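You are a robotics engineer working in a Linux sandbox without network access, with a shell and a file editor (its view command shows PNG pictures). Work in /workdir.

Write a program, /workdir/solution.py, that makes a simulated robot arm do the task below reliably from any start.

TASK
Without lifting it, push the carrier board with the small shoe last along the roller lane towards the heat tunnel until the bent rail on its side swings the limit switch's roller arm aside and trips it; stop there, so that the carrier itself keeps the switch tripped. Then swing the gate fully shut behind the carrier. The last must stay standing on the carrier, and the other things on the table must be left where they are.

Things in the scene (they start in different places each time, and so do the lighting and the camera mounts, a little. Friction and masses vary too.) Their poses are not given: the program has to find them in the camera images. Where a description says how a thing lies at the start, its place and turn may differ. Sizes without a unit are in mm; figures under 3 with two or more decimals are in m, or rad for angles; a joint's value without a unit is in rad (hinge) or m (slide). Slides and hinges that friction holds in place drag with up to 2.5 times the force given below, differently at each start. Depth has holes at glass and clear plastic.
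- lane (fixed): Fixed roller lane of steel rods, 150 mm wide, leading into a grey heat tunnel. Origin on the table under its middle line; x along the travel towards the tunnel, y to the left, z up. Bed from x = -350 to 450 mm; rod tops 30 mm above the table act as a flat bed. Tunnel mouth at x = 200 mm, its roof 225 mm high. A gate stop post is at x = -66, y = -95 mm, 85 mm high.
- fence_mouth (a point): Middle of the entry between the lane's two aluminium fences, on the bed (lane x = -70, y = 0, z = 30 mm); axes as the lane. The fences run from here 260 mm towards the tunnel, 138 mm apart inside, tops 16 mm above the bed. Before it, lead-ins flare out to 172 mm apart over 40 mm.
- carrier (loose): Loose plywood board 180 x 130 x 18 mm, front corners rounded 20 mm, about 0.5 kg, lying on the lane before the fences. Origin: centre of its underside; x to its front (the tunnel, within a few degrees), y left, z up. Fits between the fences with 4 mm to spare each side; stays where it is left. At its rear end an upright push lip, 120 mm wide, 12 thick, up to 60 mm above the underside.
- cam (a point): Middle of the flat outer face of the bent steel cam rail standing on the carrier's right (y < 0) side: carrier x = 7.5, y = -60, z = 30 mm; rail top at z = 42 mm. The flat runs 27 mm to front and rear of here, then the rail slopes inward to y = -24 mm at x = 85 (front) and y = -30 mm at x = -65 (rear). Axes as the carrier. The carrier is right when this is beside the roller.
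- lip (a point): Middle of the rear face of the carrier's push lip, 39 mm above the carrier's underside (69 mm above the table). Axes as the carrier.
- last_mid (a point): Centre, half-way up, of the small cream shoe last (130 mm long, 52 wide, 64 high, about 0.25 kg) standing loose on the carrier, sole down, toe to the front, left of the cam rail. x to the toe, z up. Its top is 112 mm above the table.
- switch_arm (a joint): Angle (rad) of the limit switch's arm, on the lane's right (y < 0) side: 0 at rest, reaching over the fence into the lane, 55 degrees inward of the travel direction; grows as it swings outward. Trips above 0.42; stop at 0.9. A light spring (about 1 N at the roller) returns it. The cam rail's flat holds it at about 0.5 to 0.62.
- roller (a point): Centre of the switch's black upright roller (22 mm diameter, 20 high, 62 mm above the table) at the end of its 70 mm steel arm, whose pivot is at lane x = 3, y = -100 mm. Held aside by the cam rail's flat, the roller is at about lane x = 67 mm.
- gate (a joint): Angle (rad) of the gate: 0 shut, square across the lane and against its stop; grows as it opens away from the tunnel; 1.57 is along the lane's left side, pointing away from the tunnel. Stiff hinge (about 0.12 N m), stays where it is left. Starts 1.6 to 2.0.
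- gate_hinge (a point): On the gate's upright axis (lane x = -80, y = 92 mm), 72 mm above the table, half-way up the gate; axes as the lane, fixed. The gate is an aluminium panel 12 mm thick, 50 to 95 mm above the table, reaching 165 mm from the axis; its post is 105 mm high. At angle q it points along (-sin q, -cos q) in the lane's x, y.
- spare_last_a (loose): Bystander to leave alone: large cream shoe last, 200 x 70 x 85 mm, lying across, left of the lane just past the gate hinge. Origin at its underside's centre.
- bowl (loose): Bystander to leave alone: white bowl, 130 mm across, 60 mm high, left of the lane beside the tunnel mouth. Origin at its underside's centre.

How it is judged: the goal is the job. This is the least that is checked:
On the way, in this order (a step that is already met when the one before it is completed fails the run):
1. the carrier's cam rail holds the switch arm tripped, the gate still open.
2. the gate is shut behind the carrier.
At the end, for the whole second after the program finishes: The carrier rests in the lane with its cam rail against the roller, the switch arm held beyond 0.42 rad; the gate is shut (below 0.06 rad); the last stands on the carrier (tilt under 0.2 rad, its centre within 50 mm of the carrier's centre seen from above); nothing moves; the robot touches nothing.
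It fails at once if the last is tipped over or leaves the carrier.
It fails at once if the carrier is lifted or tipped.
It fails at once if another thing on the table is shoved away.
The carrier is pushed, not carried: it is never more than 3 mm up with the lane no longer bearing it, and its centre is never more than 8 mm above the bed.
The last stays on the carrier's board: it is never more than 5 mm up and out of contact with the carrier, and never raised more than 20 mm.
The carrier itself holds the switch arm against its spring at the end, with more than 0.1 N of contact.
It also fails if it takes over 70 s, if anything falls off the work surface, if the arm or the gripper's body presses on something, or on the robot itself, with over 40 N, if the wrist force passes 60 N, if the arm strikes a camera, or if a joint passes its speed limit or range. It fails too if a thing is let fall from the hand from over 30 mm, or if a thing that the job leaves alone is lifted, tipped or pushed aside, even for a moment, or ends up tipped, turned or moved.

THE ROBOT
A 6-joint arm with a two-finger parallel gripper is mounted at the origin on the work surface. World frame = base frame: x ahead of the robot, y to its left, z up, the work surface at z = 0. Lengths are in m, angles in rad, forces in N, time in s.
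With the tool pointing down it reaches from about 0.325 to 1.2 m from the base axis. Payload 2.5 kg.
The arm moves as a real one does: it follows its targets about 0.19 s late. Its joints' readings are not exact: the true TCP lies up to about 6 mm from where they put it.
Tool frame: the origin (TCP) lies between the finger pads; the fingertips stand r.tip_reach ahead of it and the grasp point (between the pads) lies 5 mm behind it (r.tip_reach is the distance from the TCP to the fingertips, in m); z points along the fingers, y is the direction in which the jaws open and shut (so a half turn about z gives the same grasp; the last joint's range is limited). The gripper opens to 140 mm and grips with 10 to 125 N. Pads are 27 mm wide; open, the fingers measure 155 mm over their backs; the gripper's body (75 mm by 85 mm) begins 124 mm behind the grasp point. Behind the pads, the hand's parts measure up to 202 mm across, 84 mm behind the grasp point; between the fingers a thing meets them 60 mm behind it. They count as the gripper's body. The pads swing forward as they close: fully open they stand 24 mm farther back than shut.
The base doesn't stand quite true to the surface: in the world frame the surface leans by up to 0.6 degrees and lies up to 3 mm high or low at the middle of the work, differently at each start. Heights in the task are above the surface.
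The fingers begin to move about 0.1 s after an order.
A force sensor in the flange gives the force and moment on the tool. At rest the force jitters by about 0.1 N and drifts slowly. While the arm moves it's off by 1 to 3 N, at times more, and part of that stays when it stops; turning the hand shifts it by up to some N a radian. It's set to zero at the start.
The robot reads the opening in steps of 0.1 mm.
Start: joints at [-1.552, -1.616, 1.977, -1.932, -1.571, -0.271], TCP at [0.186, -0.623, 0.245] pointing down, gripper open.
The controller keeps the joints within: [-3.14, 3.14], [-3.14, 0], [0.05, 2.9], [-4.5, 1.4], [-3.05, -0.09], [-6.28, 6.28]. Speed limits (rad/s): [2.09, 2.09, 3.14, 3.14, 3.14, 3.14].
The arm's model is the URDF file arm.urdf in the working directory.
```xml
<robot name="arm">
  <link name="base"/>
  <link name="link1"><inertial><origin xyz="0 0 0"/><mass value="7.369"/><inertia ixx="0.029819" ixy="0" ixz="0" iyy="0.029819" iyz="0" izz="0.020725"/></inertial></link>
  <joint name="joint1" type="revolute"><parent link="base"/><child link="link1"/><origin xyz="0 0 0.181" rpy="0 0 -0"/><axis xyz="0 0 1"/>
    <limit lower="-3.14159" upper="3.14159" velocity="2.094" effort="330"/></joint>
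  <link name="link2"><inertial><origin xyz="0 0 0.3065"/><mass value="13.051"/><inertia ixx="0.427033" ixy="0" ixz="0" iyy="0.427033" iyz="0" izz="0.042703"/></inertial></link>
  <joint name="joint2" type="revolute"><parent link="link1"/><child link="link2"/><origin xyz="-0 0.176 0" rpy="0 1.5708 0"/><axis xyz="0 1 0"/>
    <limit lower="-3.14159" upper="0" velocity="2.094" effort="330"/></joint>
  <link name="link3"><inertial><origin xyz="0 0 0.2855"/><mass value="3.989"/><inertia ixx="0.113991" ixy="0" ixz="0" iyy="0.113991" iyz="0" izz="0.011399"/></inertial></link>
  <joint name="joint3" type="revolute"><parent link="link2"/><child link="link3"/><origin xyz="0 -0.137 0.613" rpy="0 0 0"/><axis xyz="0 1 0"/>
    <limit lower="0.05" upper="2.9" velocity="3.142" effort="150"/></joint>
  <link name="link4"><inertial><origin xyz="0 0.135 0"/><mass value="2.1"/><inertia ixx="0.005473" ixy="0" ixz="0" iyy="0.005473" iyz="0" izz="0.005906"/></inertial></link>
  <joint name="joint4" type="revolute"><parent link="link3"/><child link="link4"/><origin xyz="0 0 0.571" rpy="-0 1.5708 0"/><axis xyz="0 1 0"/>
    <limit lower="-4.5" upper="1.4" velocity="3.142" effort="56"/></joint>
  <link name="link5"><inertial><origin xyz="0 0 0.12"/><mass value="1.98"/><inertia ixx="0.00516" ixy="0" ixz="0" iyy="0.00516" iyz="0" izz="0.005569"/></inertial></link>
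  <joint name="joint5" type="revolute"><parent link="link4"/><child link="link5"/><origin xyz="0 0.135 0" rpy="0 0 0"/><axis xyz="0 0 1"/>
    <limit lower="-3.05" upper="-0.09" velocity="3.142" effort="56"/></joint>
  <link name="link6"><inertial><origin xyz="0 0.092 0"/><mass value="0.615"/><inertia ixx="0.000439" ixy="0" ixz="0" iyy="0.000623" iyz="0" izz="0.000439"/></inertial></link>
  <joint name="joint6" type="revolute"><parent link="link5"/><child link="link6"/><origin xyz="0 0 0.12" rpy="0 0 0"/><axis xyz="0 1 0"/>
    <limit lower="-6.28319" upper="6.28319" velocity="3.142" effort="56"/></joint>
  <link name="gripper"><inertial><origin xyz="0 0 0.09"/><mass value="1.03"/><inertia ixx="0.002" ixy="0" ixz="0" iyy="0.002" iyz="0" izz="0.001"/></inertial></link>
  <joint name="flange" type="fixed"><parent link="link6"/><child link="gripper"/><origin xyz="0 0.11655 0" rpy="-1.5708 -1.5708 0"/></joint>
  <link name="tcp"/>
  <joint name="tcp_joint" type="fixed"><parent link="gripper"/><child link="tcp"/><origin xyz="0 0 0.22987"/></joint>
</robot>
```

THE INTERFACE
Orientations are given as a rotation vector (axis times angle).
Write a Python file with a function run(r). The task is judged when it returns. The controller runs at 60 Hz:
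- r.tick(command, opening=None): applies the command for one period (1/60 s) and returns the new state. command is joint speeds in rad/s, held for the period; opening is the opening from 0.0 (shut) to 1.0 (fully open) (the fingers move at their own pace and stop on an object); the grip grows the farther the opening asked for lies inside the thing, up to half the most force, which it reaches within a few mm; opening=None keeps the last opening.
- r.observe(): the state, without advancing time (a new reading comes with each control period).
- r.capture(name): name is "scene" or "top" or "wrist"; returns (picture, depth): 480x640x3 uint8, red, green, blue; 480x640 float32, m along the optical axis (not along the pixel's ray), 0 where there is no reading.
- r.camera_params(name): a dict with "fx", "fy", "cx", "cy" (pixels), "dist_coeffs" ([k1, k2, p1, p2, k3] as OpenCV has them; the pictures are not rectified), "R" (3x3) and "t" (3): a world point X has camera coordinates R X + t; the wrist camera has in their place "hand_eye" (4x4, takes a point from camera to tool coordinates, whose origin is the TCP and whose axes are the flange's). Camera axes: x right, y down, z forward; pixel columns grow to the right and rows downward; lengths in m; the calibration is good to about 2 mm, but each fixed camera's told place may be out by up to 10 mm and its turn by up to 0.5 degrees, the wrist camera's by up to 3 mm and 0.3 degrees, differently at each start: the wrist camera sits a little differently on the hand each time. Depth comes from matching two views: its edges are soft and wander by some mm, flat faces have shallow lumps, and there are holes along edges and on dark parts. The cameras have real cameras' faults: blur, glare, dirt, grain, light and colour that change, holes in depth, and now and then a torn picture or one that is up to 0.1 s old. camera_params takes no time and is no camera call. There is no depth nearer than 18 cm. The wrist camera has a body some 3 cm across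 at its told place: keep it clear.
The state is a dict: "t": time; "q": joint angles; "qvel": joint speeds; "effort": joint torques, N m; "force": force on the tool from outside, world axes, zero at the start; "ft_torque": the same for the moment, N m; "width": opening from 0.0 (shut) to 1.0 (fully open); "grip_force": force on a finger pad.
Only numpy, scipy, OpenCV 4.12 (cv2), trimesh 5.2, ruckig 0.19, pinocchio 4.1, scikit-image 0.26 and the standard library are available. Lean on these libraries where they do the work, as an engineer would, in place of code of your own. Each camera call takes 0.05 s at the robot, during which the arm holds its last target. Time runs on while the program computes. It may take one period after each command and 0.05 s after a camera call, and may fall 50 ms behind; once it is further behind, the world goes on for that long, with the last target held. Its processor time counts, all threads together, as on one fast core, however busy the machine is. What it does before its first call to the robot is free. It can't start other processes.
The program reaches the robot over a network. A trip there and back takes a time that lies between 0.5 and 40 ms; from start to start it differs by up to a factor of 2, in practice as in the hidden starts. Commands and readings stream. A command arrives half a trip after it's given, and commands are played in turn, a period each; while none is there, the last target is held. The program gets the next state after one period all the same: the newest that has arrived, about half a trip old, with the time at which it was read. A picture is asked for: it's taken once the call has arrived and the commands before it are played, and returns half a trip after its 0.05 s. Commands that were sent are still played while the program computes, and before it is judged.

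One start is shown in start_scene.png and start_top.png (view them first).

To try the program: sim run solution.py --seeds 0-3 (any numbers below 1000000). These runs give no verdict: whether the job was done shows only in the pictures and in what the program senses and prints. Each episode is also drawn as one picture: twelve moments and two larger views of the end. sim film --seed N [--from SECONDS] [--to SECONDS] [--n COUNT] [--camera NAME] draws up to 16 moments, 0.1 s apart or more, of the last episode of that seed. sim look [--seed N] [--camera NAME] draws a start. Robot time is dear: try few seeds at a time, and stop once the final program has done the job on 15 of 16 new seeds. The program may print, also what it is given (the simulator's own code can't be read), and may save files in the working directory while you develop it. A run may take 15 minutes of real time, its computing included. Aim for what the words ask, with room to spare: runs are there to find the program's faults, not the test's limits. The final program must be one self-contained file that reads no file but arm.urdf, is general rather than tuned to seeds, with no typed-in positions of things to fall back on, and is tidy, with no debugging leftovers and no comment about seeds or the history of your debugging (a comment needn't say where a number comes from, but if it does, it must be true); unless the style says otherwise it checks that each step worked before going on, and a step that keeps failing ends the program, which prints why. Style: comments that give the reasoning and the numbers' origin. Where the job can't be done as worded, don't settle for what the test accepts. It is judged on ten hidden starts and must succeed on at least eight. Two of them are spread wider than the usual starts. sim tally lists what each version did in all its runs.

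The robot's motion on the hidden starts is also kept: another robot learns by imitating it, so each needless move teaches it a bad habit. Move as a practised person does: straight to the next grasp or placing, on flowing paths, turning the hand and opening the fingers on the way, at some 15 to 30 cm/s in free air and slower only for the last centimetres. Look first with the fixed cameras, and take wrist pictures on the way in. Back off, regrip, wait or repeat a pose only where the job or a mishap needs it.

View /workdir/start_scene.png

View /workdir/start_top.png

```bash
cd /workdir; ls -la; sim --help; nproc; python -V
```

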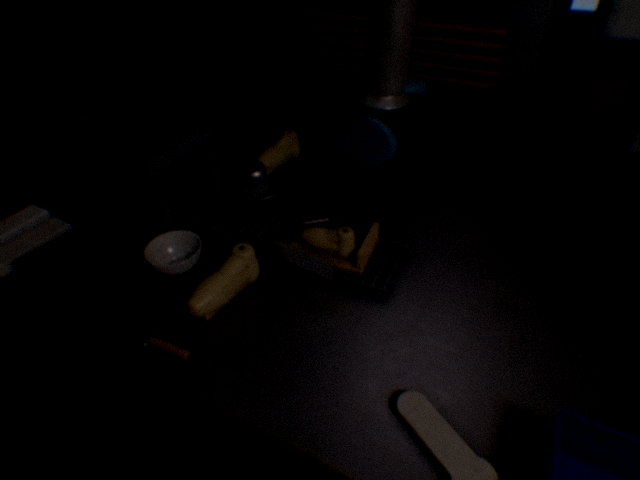

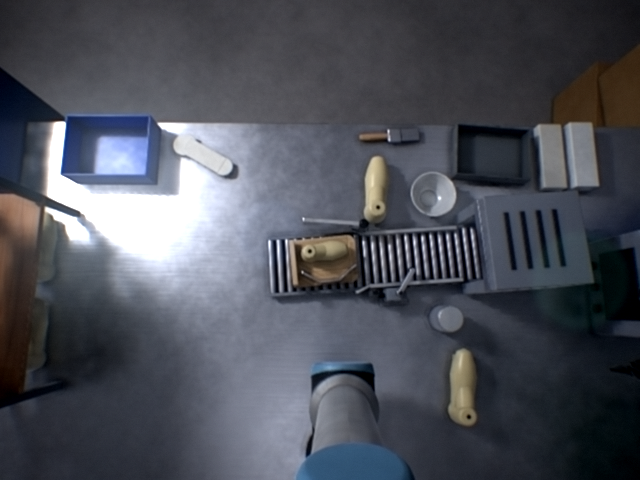

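```text
total 500
drwxr-xr-x  3 agent agent   4096 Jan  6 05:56 .
drwxr-xr-x 23 root  root    4096 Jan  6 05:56 ..
-rw-r--r--  1 agent agent   2862 Jan  1  1970 arm.urdf
drwxr-xr-x  2 agent agent   4096 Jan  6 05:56 pics
-rw-r--r--  1 agent agent 146241 Jan  1  1970 start_scene.png
-rw-r--r--  1 agent agent 347215 Jan  1  1970 start_top.png
usage: sim [-h] {run,look,film,tally} ...

positional arguments:
  {run,look,film,tally}

options:
  -h, --help            show this help message and exit
4
Python 3.13.15
```

```bash
cd /workdir; sim run --help; sim look --help; sim film --help; ls pics; mkdir -p data
cat > grab.py <<'E'
import numpy as np, pickle, time, os
def run(r):
    d={}
    for n in ("top","scene","wrist"):
        d[n]=[r.capture(n) for _ in range(3)]
        d[n+"_p"]=r.camera_params(n)
    d["s"]=r.observe(); d["tip"]=r.tip_reach
    print(d["s"], d["tip"], d["top_p"], d["scene_p"], d["wrist_p"], [a for a in dir(r) if not a.startswith('_')])
    k=int(abs(d["top_p"]["t"][0])*1e6)
    pickle.dump(d,open(f"data/g{k}.pkl","wb")); print(k)
E
sim run grab.py --seeds 0-5; ls data pics
```

```text
usage: sim run [-h] [--seeds SEEDS] [--film] program

positional arguments:
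  program

options:
  -h, --help     show this help message and exit
  --seeds SEEDS
  --film
usage: sim look [-h] [--seed SEED] [--camera CAMERA]

options:
  -h, --help       show this help message and exit
  --seed SEED
  --camera CAMERA
usage: sim film [-h] [--seed SEED] [--from START] [--to STOP] [--n N]
                [--camera CAMERA]

options:
  -h, --help       show this help message and exit
  --seed SEED
  --from START
  --to STOP
  --n N
  --camera CAMERA
seed 0: ran (1.77 s)
  peaks (forces smoothed over 0.04 s; joint_speed as a share of its limit): {'wrist_N': 0.02, 'joint_speed': 0.0}
  printed:
    {'t': 0.4667, 'q': array([-1.55199948, -1.61629769,  1.97739881, -1.93189927, -1.57079963,
           -0.27100079]), 'qvel': array([-0.00024261, -0.00138953,  0.00189898, -0.00083341,  0.00300871,
            0.00056611]), 'effort': array([-1.84736814e-01, -3.94537493e+01, -4.48217464e+01, -4.27716227e+00,
           -8.87382578e-04, -6.08099070e-04]), 'force': array([-0.15525199,  0.06181644,  0.14425281]), 'ft_torque': array([-0.01249438, -0.00779413, -0.02505916]), 'grip_force': 0.0, 'width': 0.9996785714285713} 0.014 {'fx': 426.4266666666666, 'fy': 426.4266666666666, 'cx': 319.5, 'cy': 239.5, 'dist_coeffs': array([-0.05,  0.06,  0.  ,  0.  ,  0.  ]), 'R': array([[-0.01013963, -0.99994009, -0.004124  ],
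           [-0.98337003,  0.01071932, -0.18129664],
           [ 0.18132999,  0.00221714, -0.98341981]]), 't': array([0.05153356, 0.58526731, 1.11475928])} {'fx': 429.8, 'fy': 429.6, 'cx': 320.5, 'cy': 239.9, 'dist_coeffs': array([-0.028 ,  0.0185,  0.    ,  0.    ,  0.    ]), 'R': array([[-0.47902828,  0.87765588,  0.01587636],
           [ 0.57595926,  0.32790697, -0.74883105],
           [-0.66242195, -0.34956712, -0.66257075]]), 't': array([ 0.21506843, -0.28961411,  1.37933535])} {'fx': 433.4266666666666, 'fy': 434.56, 'cx': 319.5, 'cy': 239.5, 'dist_coeffs': array([-0.04536,  0.055  ,  0.     ,  0.     ,  0.     ]), 'hand_eye': array([[-8.35472580e-05, -9.79716109e-01, -2.00390465e-01,
             6.59739578e-02],
           [ 9.99999985e-01, -1.11732089e-04,  1.29339841e-04,
             3.86282432e-03],
           [-1.49106371e-04, -2.00390451e-01,  9.79716104e-01,
            -2.09928556e-01],
           [ 0.00000000e+00,  0.00000000e+00,  0.00000000e+00,
             1.00000000e+00]])} ['IKError', 'camera_params', 'capture', 'observe', 'tick', 'tip_reach']
    51533
seed 1: ran (1.76 s)
  peaks (forces smoothed over 0.04 s; joint_speed as a share of its limit): {'wrist_N': 0.05, 'joint_speed': 0.0}
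  printed:
    {'t': 0.4583, 'q': array([-1.55200203, -1.61630109,  1.97740028, -1.9318998 , -1.57080012,
           -0.27100006]), 'qvel': array([-0.00052455, -0.0005965 , -0.00156117, -0.00086418, -0.00025411,
            0.00174914]), 'effort': array([ 3.57881740e-01, -3.99360262e+01, -4.47283814e+01, -4.27253949e+00,
            2.28188156e-02, -6.94064835e-03]), 'force': array([-0.2959812 , -0.28560173, -0.25368908]), 'ft_torque': array([-0.00781082,  0.00394412, -0.00303236]), 'grip_force': 0.0, 'width': 0.9996785714285713} 0.014 {'fx': 426.4266666666666, 'fy': 426.4266666666666, 'cx': 319.5, 'cy': 239.5, 'dist_coeffs': array([-0.05,  0.06,  0.  ,  0.  ,  0.  ]), 'R': array([[-0.01974332, -0.99978409, -0.00647926],
           [-0.98311536,  0.0205925 , -0.18182445],
           [ 0.18191862,  0.00278004, -0.98330966]]), 't': array([0.07725167, 0.57570113, 1.13322425])} {'fx': 429.8, 'fy': 429.6, 'cx': 320.5, 'cy': 239.9, 'dist_coeffs': array([-0.028 ,  0.0185,  0.    ,  0.    ,  0.    ]), 'R': array([[-0.44463344,  0.89563798,  0.01156374],
           [ 0.57227851,  0.29398798, -0.76555103],
           [-0.68905617, -0.33377191, -0.64327125]]), 't': array([ 0.18966047, -0.30119211,  1.35920152])} {'fx': 433.4266666666666, 'fy': 434.56, 'cx': 319.5, 'cy': 239.5, 'dist_coeffs': array([-0.04536,  0.055  ,  0.     ,  0.     ,  0.     ]), 'hand_eye': array([[-8.35472580e-05, -9.79716109e-01, -2.00390465e-01,
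             6.59740201e-02],
           [ 9.99999985e-01, -1.11732089e-04,  1.29339841e-04,
             3.86309292e-03],
           [-1.49106371e-04, -2.00390451e-01,  9.79716104e-01,
            -2.09926702e-01],
           [ 0.00000000e+00,  0.00000000e+00,  0.00000000e+00,
             1.00000000e+00]])} ['IKError', 'camera_params', 'capture', 'observe', 'tick', 'tip_reach']
    77251
seed 2: ran (1.77 s)
  peaks (forces smoothed over 0.04 s; joint_speed as a share of its limit): {'wrist_N': 0.03, 'joint_speed': 0.0}
  printed:
    {'t': 0.4667, 'q': array([-1.55199998, -1.61630066,  1.977399  , -1.93190012, -1.57080017,
           -0.27099993]), 'qvel': array([-0.00050683,  0.00127576, -0.0007967 , -0.00056447, -0.00195684,
            0.00026791]), 'effort': array([-2.99367954e-01, -3.93483753e+01, -4.48440690e+01, -4.28771432e+00,
            5.05015605e-03,  1.62627453e-02]), 'force': array([ 0.18951611, -0.17749033, -0.01083864]), 'ft_torque': array([-0.00026918, -0.01450868,  0.00676494]), 'grip_force': 0.0, 'width': 0.9996785714285713} 0.014 {'fx': 426.4266666666666, 'fy': 426.4266666666666, 'cx': 319.5, 'cy': 239.5, 'dist_coeffs': array([-0.05,  0.06,  0.  ,  0.  ,  0.  ]), 'R': array([[ 0.01368307, -0.99970949,  0.0198423 ],
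           [-0.98190463, -0.01718262, -0.18859494],
           [ 0.1888811 , -0.01690269, -0.98185449]]), 't': array([0.03874729, 0.58997634, 1.13688487])} {'fx': 429.8, 'fy': 429.6, 'cx': 320.5, 'cy': 239.9, 'dist_coeffs': array([-0.028 ,  0.0185,  0.    ,  0.    ,  0.    ]), 'R': array([[-0.48019282,  0.87710549, -0.0100409 ],
           [ 0.57749819,  0.30750796, -0.75626364],
           [-0.66023533, -0.36895097, -0.65418994]]), 't': array([ 0.23494959, -0.30557488,  1.37974889])} {'fx': 433.4266666666666, 'fy': 434.56, 'cx': 319.5, 'cy': 239.5, 'dist_coeffs': array([-0.04536,  0.055  ,  0.     ,  0.     ,  0.     ]), 'hand_eye': array([[-8.35472580e-05, -9.79716109e-01, -2.00390465e-01,
             6.59762446e-02],
           [ 9.99999985e-01, -1.11732089e-04,  1.29339841e-04,
             3.86547462e-03],
           [-1.49106371e-04, -2.00390451e-01,  9.79716104e-01,
            -2.09925667e-01],
           [ 0.00000000e+00,  0.00000000e+00,  0.00000000e+00,
             1.00000000e+00]])} ['IKError', 'camera_params', 'capture', 'observe', 'tick', 'tip_reach']
    38747
seed 3: ran (1.77 s)
  peaks (forces smoothed over 0.04 s; joint_speed as a share of its limit): {'wrist_N': 0.05, 'joint_speed': 0.0}
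  printed:
    {'t': 0.475, 'q': array([-1.55200275, -1.61629881,  1.9773997 , -1.93189981, -1.57079888,
           -0.27100143]), 'qvel': array([ 0.00052703, -0.00027364, -0.00091987,  0.00162265, -0.00109222,
            0.00020045]), 'effort': array([-4.85905372e-01, -3.96878924e+01, -4.47707441e+01, -4.26649691e+00,
           -2.64915056e-02,  1.79132892e-02]), 'force': array([ 0.27679205, -0.296507  ,  0.13937849]), 'ft_torque': array([-0.00461003,  0.00186593, -0.00496267]), 'grip_force': 0.0, 'width': 0.9996785714285713} 0.014 {'fx': 426.4266666666666, 'fy': 426.4266666666666, 'cx': 319.5, 'cy': 239.5, 'dist_coeffs': array([-0.05,  0.06,  0.  ,  0.  ,  0.  ]), 'R': array([[ 0.02335533, -0.99970262, -0.00701421],
           [-0.9859705 , -0.02187346, -0.16548029],
           [ 0.16527765,  0.01078065, -0.98618815]]), 't': array([0.05652907, 0.56512743, 1.14525187])} {'fx': 429.8, 'fy': 429.6, 'cx': 320.5, 'cy': 239.9, 'dist_coeffs': array([-0.028 ,  0.0185,  0.    ,  0.    ,  0.    ]), 'R': array([[-0.47161638,  0.8817469 , -0.01001976],
           [ 0.58745957,  0.30569749, -0.7492932 ],
           [-0.65762394, -0.35926515, -0.6621626 ]]), 't': array([ 0.23089969, -0.31234282,  1.37294017])} {'fx': 433.4266666666666, 'fy': 434.56, 'cx': 319.5, 'cy': 239.5, 'dist_coeffs': array([-0.04536,  0.055  ,  0.     ,  0.     ,  0.     ]), 'hand_eye': array([[-8.35472580e-05, -9.79716109e-01, -2.00390465e-01,
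             6.59747031e-02],
           [ 9.99999985e-01, -1.11732089e-04,  1.29339841e-04,
             3.86372444e-03],
           [-1.49106371e-04, -2.00390451e-01,  9.79716104e-01,
            -2.09927321e-01],
           [ 0.00000000e+00,  0.00000000e+00,  0.00000000e+00,
             1.00000000e+00]])} ['IKError', 'camera_params', 'capture', 'observe', 'tick', 'tip_reach']
    56529
seed 4: ran (1.76 s)
  peaks (forces smoothed over 0.04 s; joint_speed as a share of its limit): {'wrist_N': 0.03, 'joint_speed': 0.0}
  printed:
    {'t': 0.4583, 'q': array([-1.55200036, -1.61630055,  1.97740263, -1.93189908, -1.57080132,
           -0.27099974]), 'qvel': array([-1.63438331e-03, -1.53245686e-03,  3.58695554e-03, -9.59746550e-04,
            1.58414066e-03,  6.10192483e-05]), 'effort': array([ 3.02564524e-01, -4.00281704e+01, -4.46838154e+01, -4.25979727e+00,
            2.46672933e-02, -5.54334324e-03]), 'force': array([-0.1590407 , -0.15948494, -0.45576306]), 'ft_torque': array([ 0.00663493, -0.00974107, -0.00874373]), 'grip_force': 0.0, 'width': 0.9996785714285713} 0.014 {'fx': 426.4266666666666, 'fy': 426.4266666666666, 'cx': 319.5, 'cy': 239.5, 'dist_coeffs': array([-0.05,  0.06,  0.  ,  0.  ,  0.  ]), 'R': array([[ 0.00906149, -0.99988352, -0.01228159],
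           [-0.98264018, -0.00662791, -0.18540321],
           [ 0.18530022,  0.01374841, -0.98258578]]), 't': array([0.06179222, 0.58127548, 1.13497749])} {'fx': 429.8, 'fy': 429.6, 'cx': 320.5, 'cy': 239.9, 'dist_coeffs': array([-0.028 ,  0.0185,  0.    ,  0.    ,  0.    ]), 'R': array([[-0.45639001,  0.88976841, -0.00450989],
           [ 0.56181781,  0.28423611, -0.77689805],
           [-0.68997747, -0.35710224, -0.62961026]]), 't': array([ 0.18540139, -0.26919247,  1.40181576])} {'fx': 433.4266666666666, 'fy': 434.56, 'cx': 319.5, 'cy': 239.5, 'dist_coeffs': array([-0.04536,  0.055  ,  0.     ,  0.     ,  0.     ]), 'hand_eye': array([[-8.35472580e-05, -9.79716109e-01, -2.00390465e-01,
             6.59732719e-02],
           [ 9.99999985e-01, -1.11732089e-04,  1.29339841e-04,
             3.86235204e-03],
           [-1.49106371e-04, -2.00390451e-01,  9.79716104e-01,
            -2.09926454e-01],
           [ 0.00000000e+00,  0.00000000e+00,  0.00000000e+00,
             1.00000000e+00]])} ['IKError', 'camera_params', 'capture', 'observe', 'tick', 'tip_reach']
    61792
seed 5: ran (1.77 s)
  peaks (forces smoothed over 0.04 s; joint_speed as a share of its limit): {'wrist_N': 0.03, 'joint_speed': 0.0}
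  printed:
    {'t': 0.475, 'q': array([-1.55200078, -1.61630179,  1.9773998 , -1.93189767, -1.57080168,
           -0.27100284]), 'qvel': array([ 7.29645942e-04,  8.85419028e-05, -1.12731697e-03,  4.62930162e-04,
           -5.01496710e-04,  6.14014743e-04]), 'effort': array([-2.68538079e-01, -3.92274887e+01, -4.48854203e+01, -4.29298484e+00,
            1.83141144e-02,  7.13434939e-03]), 'force': array([ 0.11377245, -0.07879877,  0.09565833]), 'ft_torque': array([0.01253286, 0.00500724, 0.01432699]), 'grip_force': 0.0, 'width': 0.9996785714285713} 0.014 {'fx': 426.4266666666666, 'fy': 426.4266666666666, 'cx': 319.5, 'cy': 239.5, 'dist_coeffs': array([-0.05,  0.06,  0.  ,  0.  ,  0.  ]), 'R': array([[-0.01872124, -0.99979315,  0.0079476 ],
           [-0.9838331 ,  0.01700521, -0.17827858],
           [ 0.17810655, -0.0111567 , -0.98394796]]), 't': array([0.05891484, 0.57186709, 1.12413125])} {'fx': 429.8, 'fy': 429.6, 'cx': 320.5, 'cy': 239.9, 'dist_coeffs': array([-0.028 ,  0.0185,  0.    ,  0.    ,  0.    ]), 'R': array([[-0.49504213,  0.86852625,  0.02440161],
           [ 0.5591334 ,  0.3399398 , -0.7561817 ],
           [-0.66505874, -0.36069804, -0.65390657]]), 't': array([ 0.24626985, -0.28387149,  1.37000887])} {'fx': 433.4266666666666, 'fy': 434.56, 'cx': 319.5, 'cy': 239.5, 'dist_coeffs': array([-0.04536,  0.055  ,  0.     ,  0.     ,  0.     ]), 'hand_eye': array([[-8.35472580e-05, -9.79716109e-01, -2.00390465e-01,
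             6.59762835e-02],
           [ 9.99999985e-01, -1.11732089e-04,  1.29339841e-04,
             3.86539303e-03],
           [-1.49106371e-04, -2.00390451e-01,  9.79716104e-01,
            -2.09926795e-01],
           [ 0.00000000e+00,  0.00000000e+00,  0.00000000e+00,
             1.00000000e+00]])} ['IKError', 'camera_params', 'capture', 'observe', 'tick', 'tip_reach']
    58914
6 run
data:
g38747.pkl
g51533.pkl
g56529.pkl
g58914.pkl
g61792.pkl
g77251.pkl

pics:
```

```bash
cd /workdir; cat > v.py <<'E'
import pickle,glob,cv2,numpy as np
fs=sorted(glob.glob('data/g*.pkl'))
def cloud(dep,p):
    K=np.array([[p['fx'],0,p['cx']],[0,p['fy'],p['cy']],[0,0,1]])
    u,v=np.meshgrid(np.arange(640.),np.arange(480.))
    n=cv2.undistortPoints(np.stack([u,v],-1).reshape(-1,1,2),K,p['dist_coeffs']).reshape(480,640,2)
    X=np.dstack([n*dep[...,None],dep])
    return (X-p['t'])@p['R']
if __name__=='__main__':
  rows=[];sc=[]
  for f in fs:
    d=pickle.load(open(f,'rb'))
    im,dep=d['top'][0];X=cloud(dep,d['top_p'])
    h=cv2.applyColorMap(np.clip((X[...,2]+.01)/.15*255,0,255).astype('u1'),cv2.COLORMAP_TURBO);h[dep==0]=0
    rows.append(np.hstack([im[100:400,180:640,::-1],h[100:400,180:640]]))
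    im,dep=d['scene'][0];X=cloud(dep,d['scene_p'])
    h=cv2.applyColorMap(np.clip((X[...,2]+.01)/.15*255,0,255).astype('u1'),cv2.COLORMAP_TURBO);h[dep==0]=0
    sc.append(np.hstack([im[80:380,60:520,::-1],h[80:380,60:520]]))
  cv2.imwrite('a.png',np.hstack([np.vstack(rows[:3]),np.vstack(rows[3:])]))
  cv2.imwrite('b.png',np.hstack([np.vstack(sc[:3]),np.vstack(sc[3:])]))
E
python v.py
```

View /workdir/a.png

View /workdir/b.png

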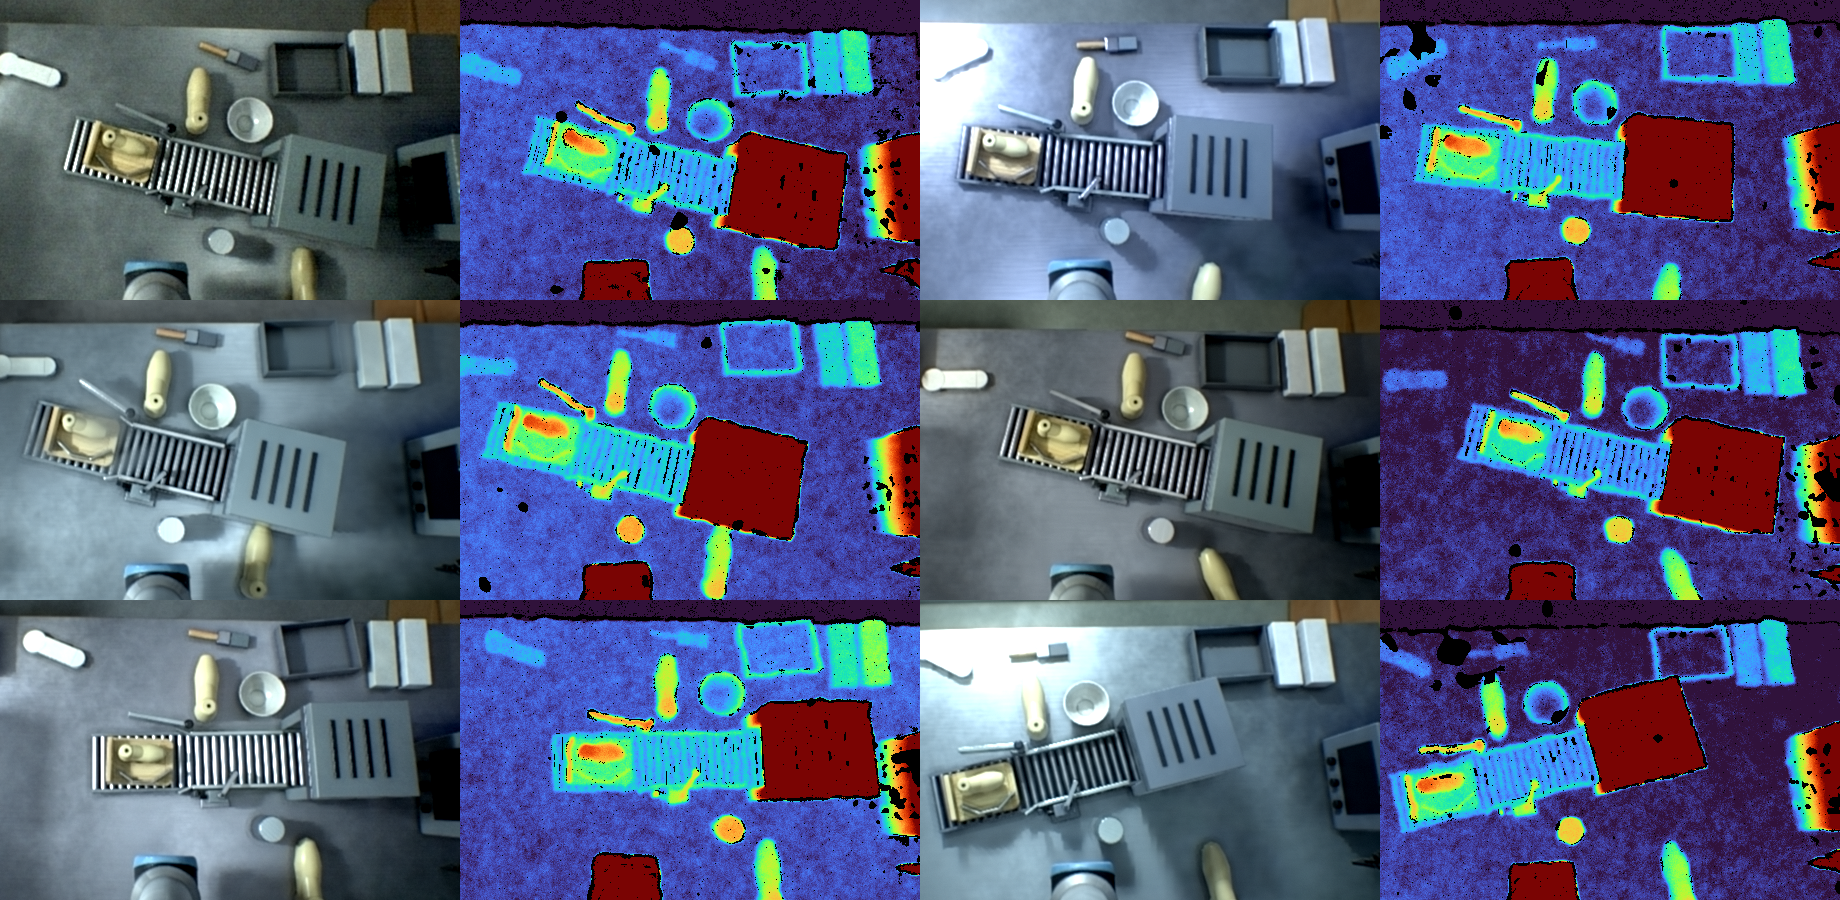

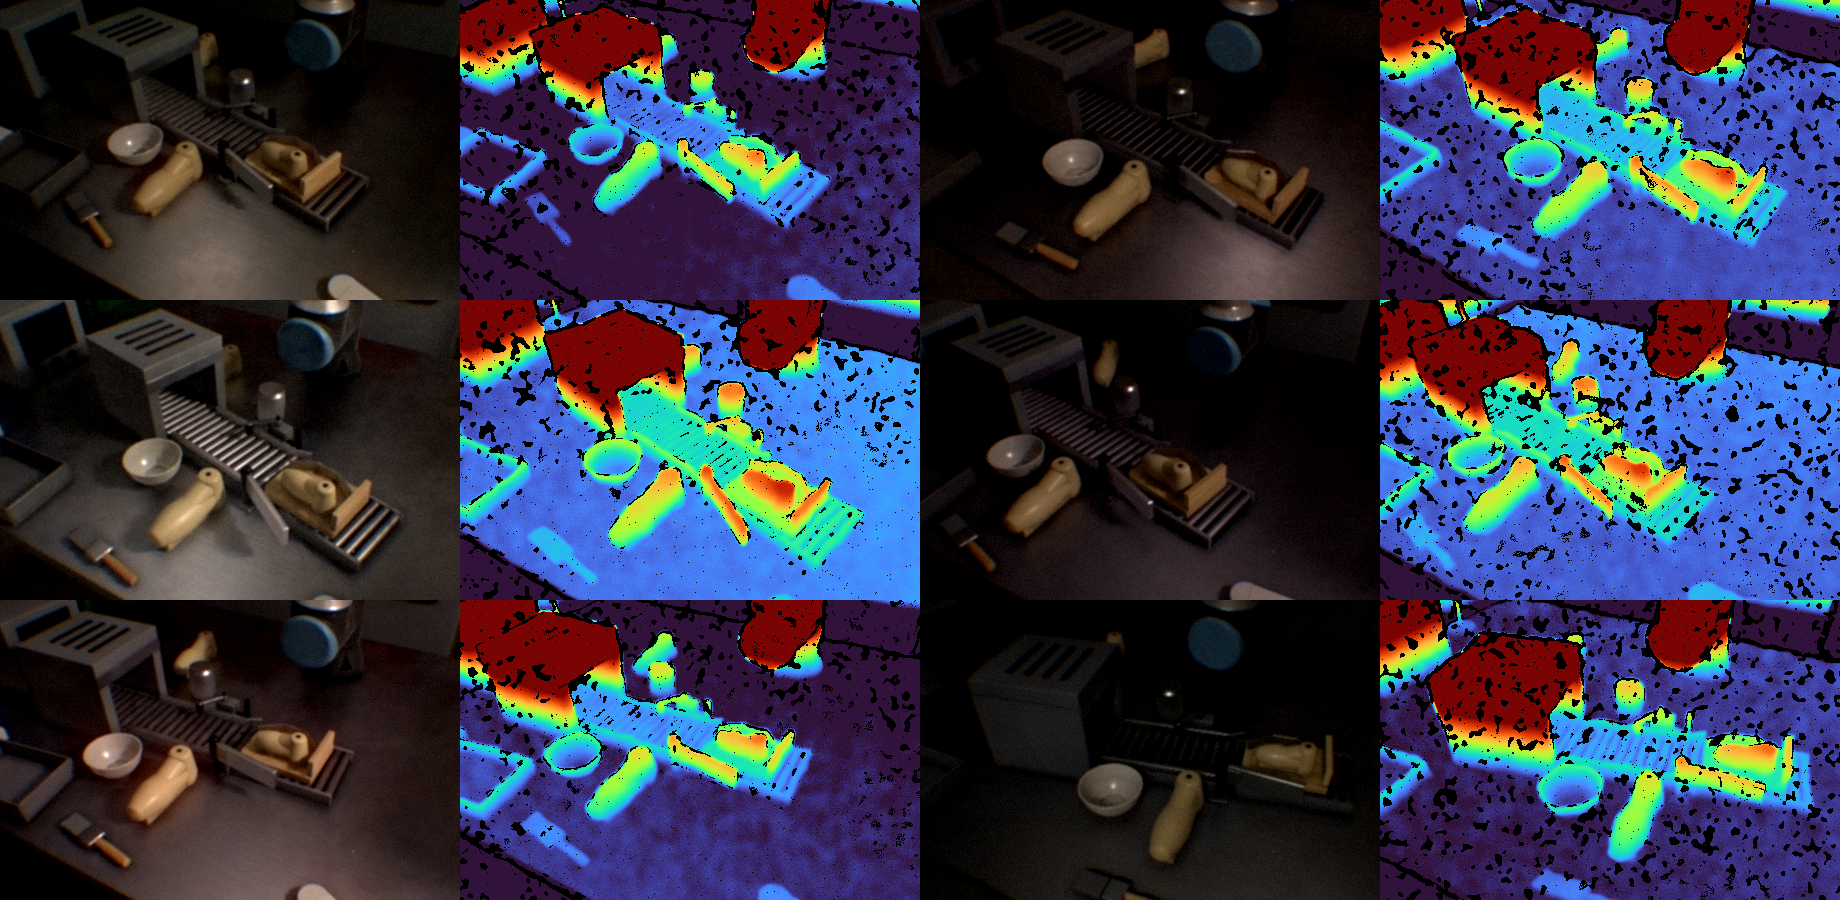

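```bash
cd /workdir; cat > explore.py <<'E'
import numpy as np, pickle, cv2, pinocchio as pin
from scipy.spatial.transform import Rotation as Rot
M=pin.buildModelFromUrdf('arm.urdf');D=M.createData();F=M.getFrameId('tcp')
def fk(q):
    pin.framesForwardKinematics(M,D,q);return D.oMf[F].homogeneous.copy()
def ik(T,q):
    q=q.copy()
    for _ in range(50):
        A=fk(q);e=np.r_[T[:3,3]-A[:3,3],pin.log3(T[:3,:3]@A[:3,:3].T)]
        J=pin.computeFrameJacobian(M,D,q,F,pin.LOCAL_WORLD_ALIGNED)
        d=np.linalg.solve(J,e);q+=d*min(1,.3/max(1e-9,abs(d).max()))
    return q
def cloud(dep,p):
    K=np.array([[p['fx'],0,p['cx']],[0,p['fy'],p['cy']],[0,0,1]])
    u,v=np.meshgrid(np.arange(640.),np.arange(480.))
    n=cv2.undistortPoints(np.stack([u,v],-1).reshape(-1,1,2),K,p['dist_coeffs']).reshape(480,640,2)
    return np.dstack([n*dep[...,None],dep])
def coarse(dep,p):
    X=(cloud(dep,p)-p['t'])@p['R']
    m=((abs(X[...,2]-.225)<.025)&(dep>0)).astype('u1')
    m=cv2.morphologyEx(m,cv2.MORPH_OPEN,np.ones((3,3)))
    n,l,s,_=cv2.connectedComponentsWithStats(m)
    k=1+np.argmax(s[1:,4]);c,wh,a=cv2.minAreaRect(X[l==k][:,:2].astype('f4'))
    P=X[dep>0];best=None
    for i in range(4):
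        y=np.radians(a+90*i);u=np.array([np.cos(y),np.sin(y)]);v=np.array([-u[1],u[0]])
        o=np.array(c)-u*(.2+wh[i%2]/2);x=(P[:,:2]-o)@u;yy=(P[:,:2]-o)@v
        sc=np.mean((P[(abs(x)<.2)&(abs(yy)<.07),2]>.015)) if ((abs(x)<.2)&(abs(yy)<.07)).any() else 0
        if best is None or sc>best[0]:best=(sc,o,y,wh[i%2],wh[1-i%2])
    return best
def run(r):
    d={'top':[r.capture('top') for _ in range(3)],'top_p':r.camera_params('top'),'wrist_p':r.camera_params('wrist')}
    sc,o,y,*w=coarse(d['top'][0][1],d['top_p']);print(sc,o,y,w);d['lane']=(o,y)
    q=r.observe()['q'].copy();print(fk(q).round(3))
    u=np.array([np.cos(y),np.sin(y),0]);v=np.array([-u[1],u[0],0]);d['w']=[]
    for x,yy,z,s,op in [(-.05,0,.3,1,.5),(-.05,0,.17,1,.5),(-.2,0,.2,1,.5),(-.33,0,.14,1,.5),(-.2,0,.2,-1,.5),(-.33,0,.14,-1,0)]:
        T=np.eye(4);T[:3,:3]=np.c_[s*u,-s*v,[0,0,-1]];T[:3,3]=np.r_[o,z]+x*u+yy*v
        g=ik(T,q);n=int(60*max(1,abs(g-q).max()*1.3));q0=q.copy();print(g.round(2))
        for i in range(1,n+1):
            a=(1-np.cos(np.pi*i/n))/2;qn=q0+(g-q0)*a;r.tick((qn-q)*60,op);q=qn
        for i in range(35):s_=r.tick(np.zeros(6))
        d['w'].append((fk(s_['q']),[r.capture('wrist') for _ in range(2)]));print((s_['q']-q).round(4),s_['force'].round(2))
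    pickle.dump(d,open(f"data/e{int(abs(d['top_p']['t'][0])*1e6)}.pkl","wb"))
E
python -c "
from explore import *
import glob
print(fk(np.array([-1.552, -1.616, 1.977, -1.932, -1.571, -0.271])).round(3))
for f in sorted(glob.glob('data/g*')):
    d=pickle.load(open(f,'rb'));print(coarse(d['top'][0][1],d['top_p']))
"
```

```text
[[ 0.286 -0.958 -0.     0.186]
 [-0.958 -0.286 -0.    -0.623]
 [ 0.     0.    -1.     0.245]
 [ 0.     0.     0.     1.   ]]
(np.float64(0.9655331589475303), array([ 0.50848755, -0.0952242 ]), np.float64(4.509793794146874), 0.2517645061016083, 0.23433049023151398)
(np.float64(0.9960734819800869), array([0.54598223, 0.01594687]), np.float64(4.458882143587829), 0.24958623945713043, 0.23627351224422455)
(np.float64(0.9965332948143868), array([ 0.51445377, -0.14012655]), np.float64(4.74889886330221), 0.25821566581726074, 0.23160332441329956)
(np.float64(0.9483508771929825), array([ 0.51251924, -0.01292408]), np.float64(4.590231245921355), 0.24514338374137878, 0.23107701539993286)
(np.float64(0.7998760842627014), array([ 0.54324517, -0.11285266]), np.float64(4.496176385703026), 0.2502918541431427, 0.23431825637817383)
(np.float64(0.8253160877779393), array([0.48798655, 0.08127881]), np.float64(4.939361028831139), 0.24714155495166779, 0.22923581302165985)
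```

```bash
cd /workdir; sim run explore.py --seeds 0-1; ls pics data
cat > v2.py <<'E'
from explore import *
import glob,sys
f=sorted(glob.glob('data/e*'))[int(sys.argv[1])]
d=pickle.load(open(f,'rb'));rows=[]
for T,ims in d['w']:
    im,dep=ims[0];C=T@d['wrist_p']['hand_eye'];X=cloud(dep,d['wrist_p'])@C[:3,:3].T+C[:3,3]
    h=cv2.applyColorMap(np.clip((X[...,2]+.01)/.15*255,0,255).astype('u1'),cv2.COLORMAP_TURBO);h[dep==0]=0
    rows.append(np.vstack([im[...,::-1],h]))
cv2.imwrite('a.png',np.hstack(rows[:3]));cv2.imwrite('b.png',np.hstack(rows[3:]))
E
python v2.py 0
```

View /workdir/a.png

View /workdir/b.png

```text
seed 0: ran (16.41 s, 0.06 s of it while the program computed)
  peaks (forces smoothed over 0.04 s; joint_speed as a share of its limit): {'wrist_N': 1.11, 'joint_speed': 0.41}
  printed:
    0.9960734819800869 [0.54598223 0.01594687] 4.458882143587829 [0.24958623945713043, 0.23627351224422455]
    [[ 0.286 -0.958 -0.     0.186]
     [-0.958 -0.286  0.    -0.623]
     [-0.     0.    -1.     0.245]
     [ 0.     0.     0.     1.   ]]
    [-0.2  -1.8   2.03 -1.8  -1.57  1.62]
    [-0.0001  0.     -0.     -0.      0.     -0.0001] [ 4.57 -2.25 -0.1 ]
    [-0.2  -1.71  2.21 -2.07 -1.57  1.62]
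    [ 0.     -0.     -0.0001  0.0001 -0.     -0.    ] [ 3.88 -1.73  0.2 ]
    [ 0.06 -1.62  2.06 -2.02 -1.57  1.88]
    [-0.0001 -0.      0.0001 -0.      0.     -0.0001] [ 3.71 -2.06  0.02]
    [ 0.24 -1.43  1.99 -2.13 -1.57  2.07]
    [-0.0001 -0.0001  0.      0.      0.     -0.0001] [ 3.9  -2.15  0.36]
    [ 0.06 -1.62  2.06 -2.02 -1.57 -1.26]
    [ 0.      0.     -0.      0.     -0.      0.0001] [ -6.75 -14.72  -0.17]
    [ 0.24 -1.43  1.99 -2.13 -1.57 -1.07]
    [-0.0001 -0.0001  0.      0.      0.     -0.0001] [ -7.43 -14.92  -0.35]
seed 1: ran (15.99 s, 0.06 s of it while the program computed)
  peaks (forces smoothed over 0.04 s; joint_speed as a share of its limit): {'wrist_N': 1.84, 'joint_speed': 0.55}
  printed:
    0.8253160877779393 [0.48798655 0.08127881] 4.939361028831139 [0.24714155495166779, 0.22923581302165985]
    [[ 0.286 -0.958 -0.     0.186]
     [-0.958 -0.286  0.    -0.623]
     [-0.     0.    -1.     0.245]
     [ 0.     0.     0.     1.   ]]
    [-0.09 -1.93  2.12 -1.76 -1.57  1.25]
    [-0.0001  0.     -0.     -0.     -0.     -0.0002] [-0.39 -0.1  -0.15]
    [-0.09 -1.85  2.31 -2.03 -1.57  1.25]
    [ 0.     -0.     -0.0001  0.0001 -0.      0.    ] [-0.53  0.03 -0.12]
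    [ 0.22 -1.82  2.23 -1.98 -1.57  1.56]
    [-0.0001 -0.      0.     -0.      0.     -0.0001] [-0.11 -0.13 -0.01]
    [ 0.47 -1.66  2.22 -2.14 -1.57  1.81]
    [-0.0001 -0.0001  0.      0.0001 -0.     -0.0001] [-0.14 -0.28  0.53]
    [ 0.22 -1.82  2.23 -1.98 -1.57 -1.58]
    [ 0.      0.     -0.     -0.     -0.      0.0001] [-6.75  9.98  0.2 ]
    [ 0.47 -1.66  2.22 -2.14 -1.57 -1.33]
    [-0.0001 -0.0001  0.      0.0001 -0.     -0.0001] [-6.51  9.41 -0.09]
seed 0 drawn, picture: /workdir/pics/film_8_0.png
seed 1 drawn, picture: /workdir/pics/film_8_1.png
2 run
data:
e51533.pkl
e77251.pkl
g38747.pkl
g51533.pkl
g56529.pkl
g58914.pkl
g61792.pkl
g77251.pkl

pics:
film_8_0.png
film_8_1.png
```

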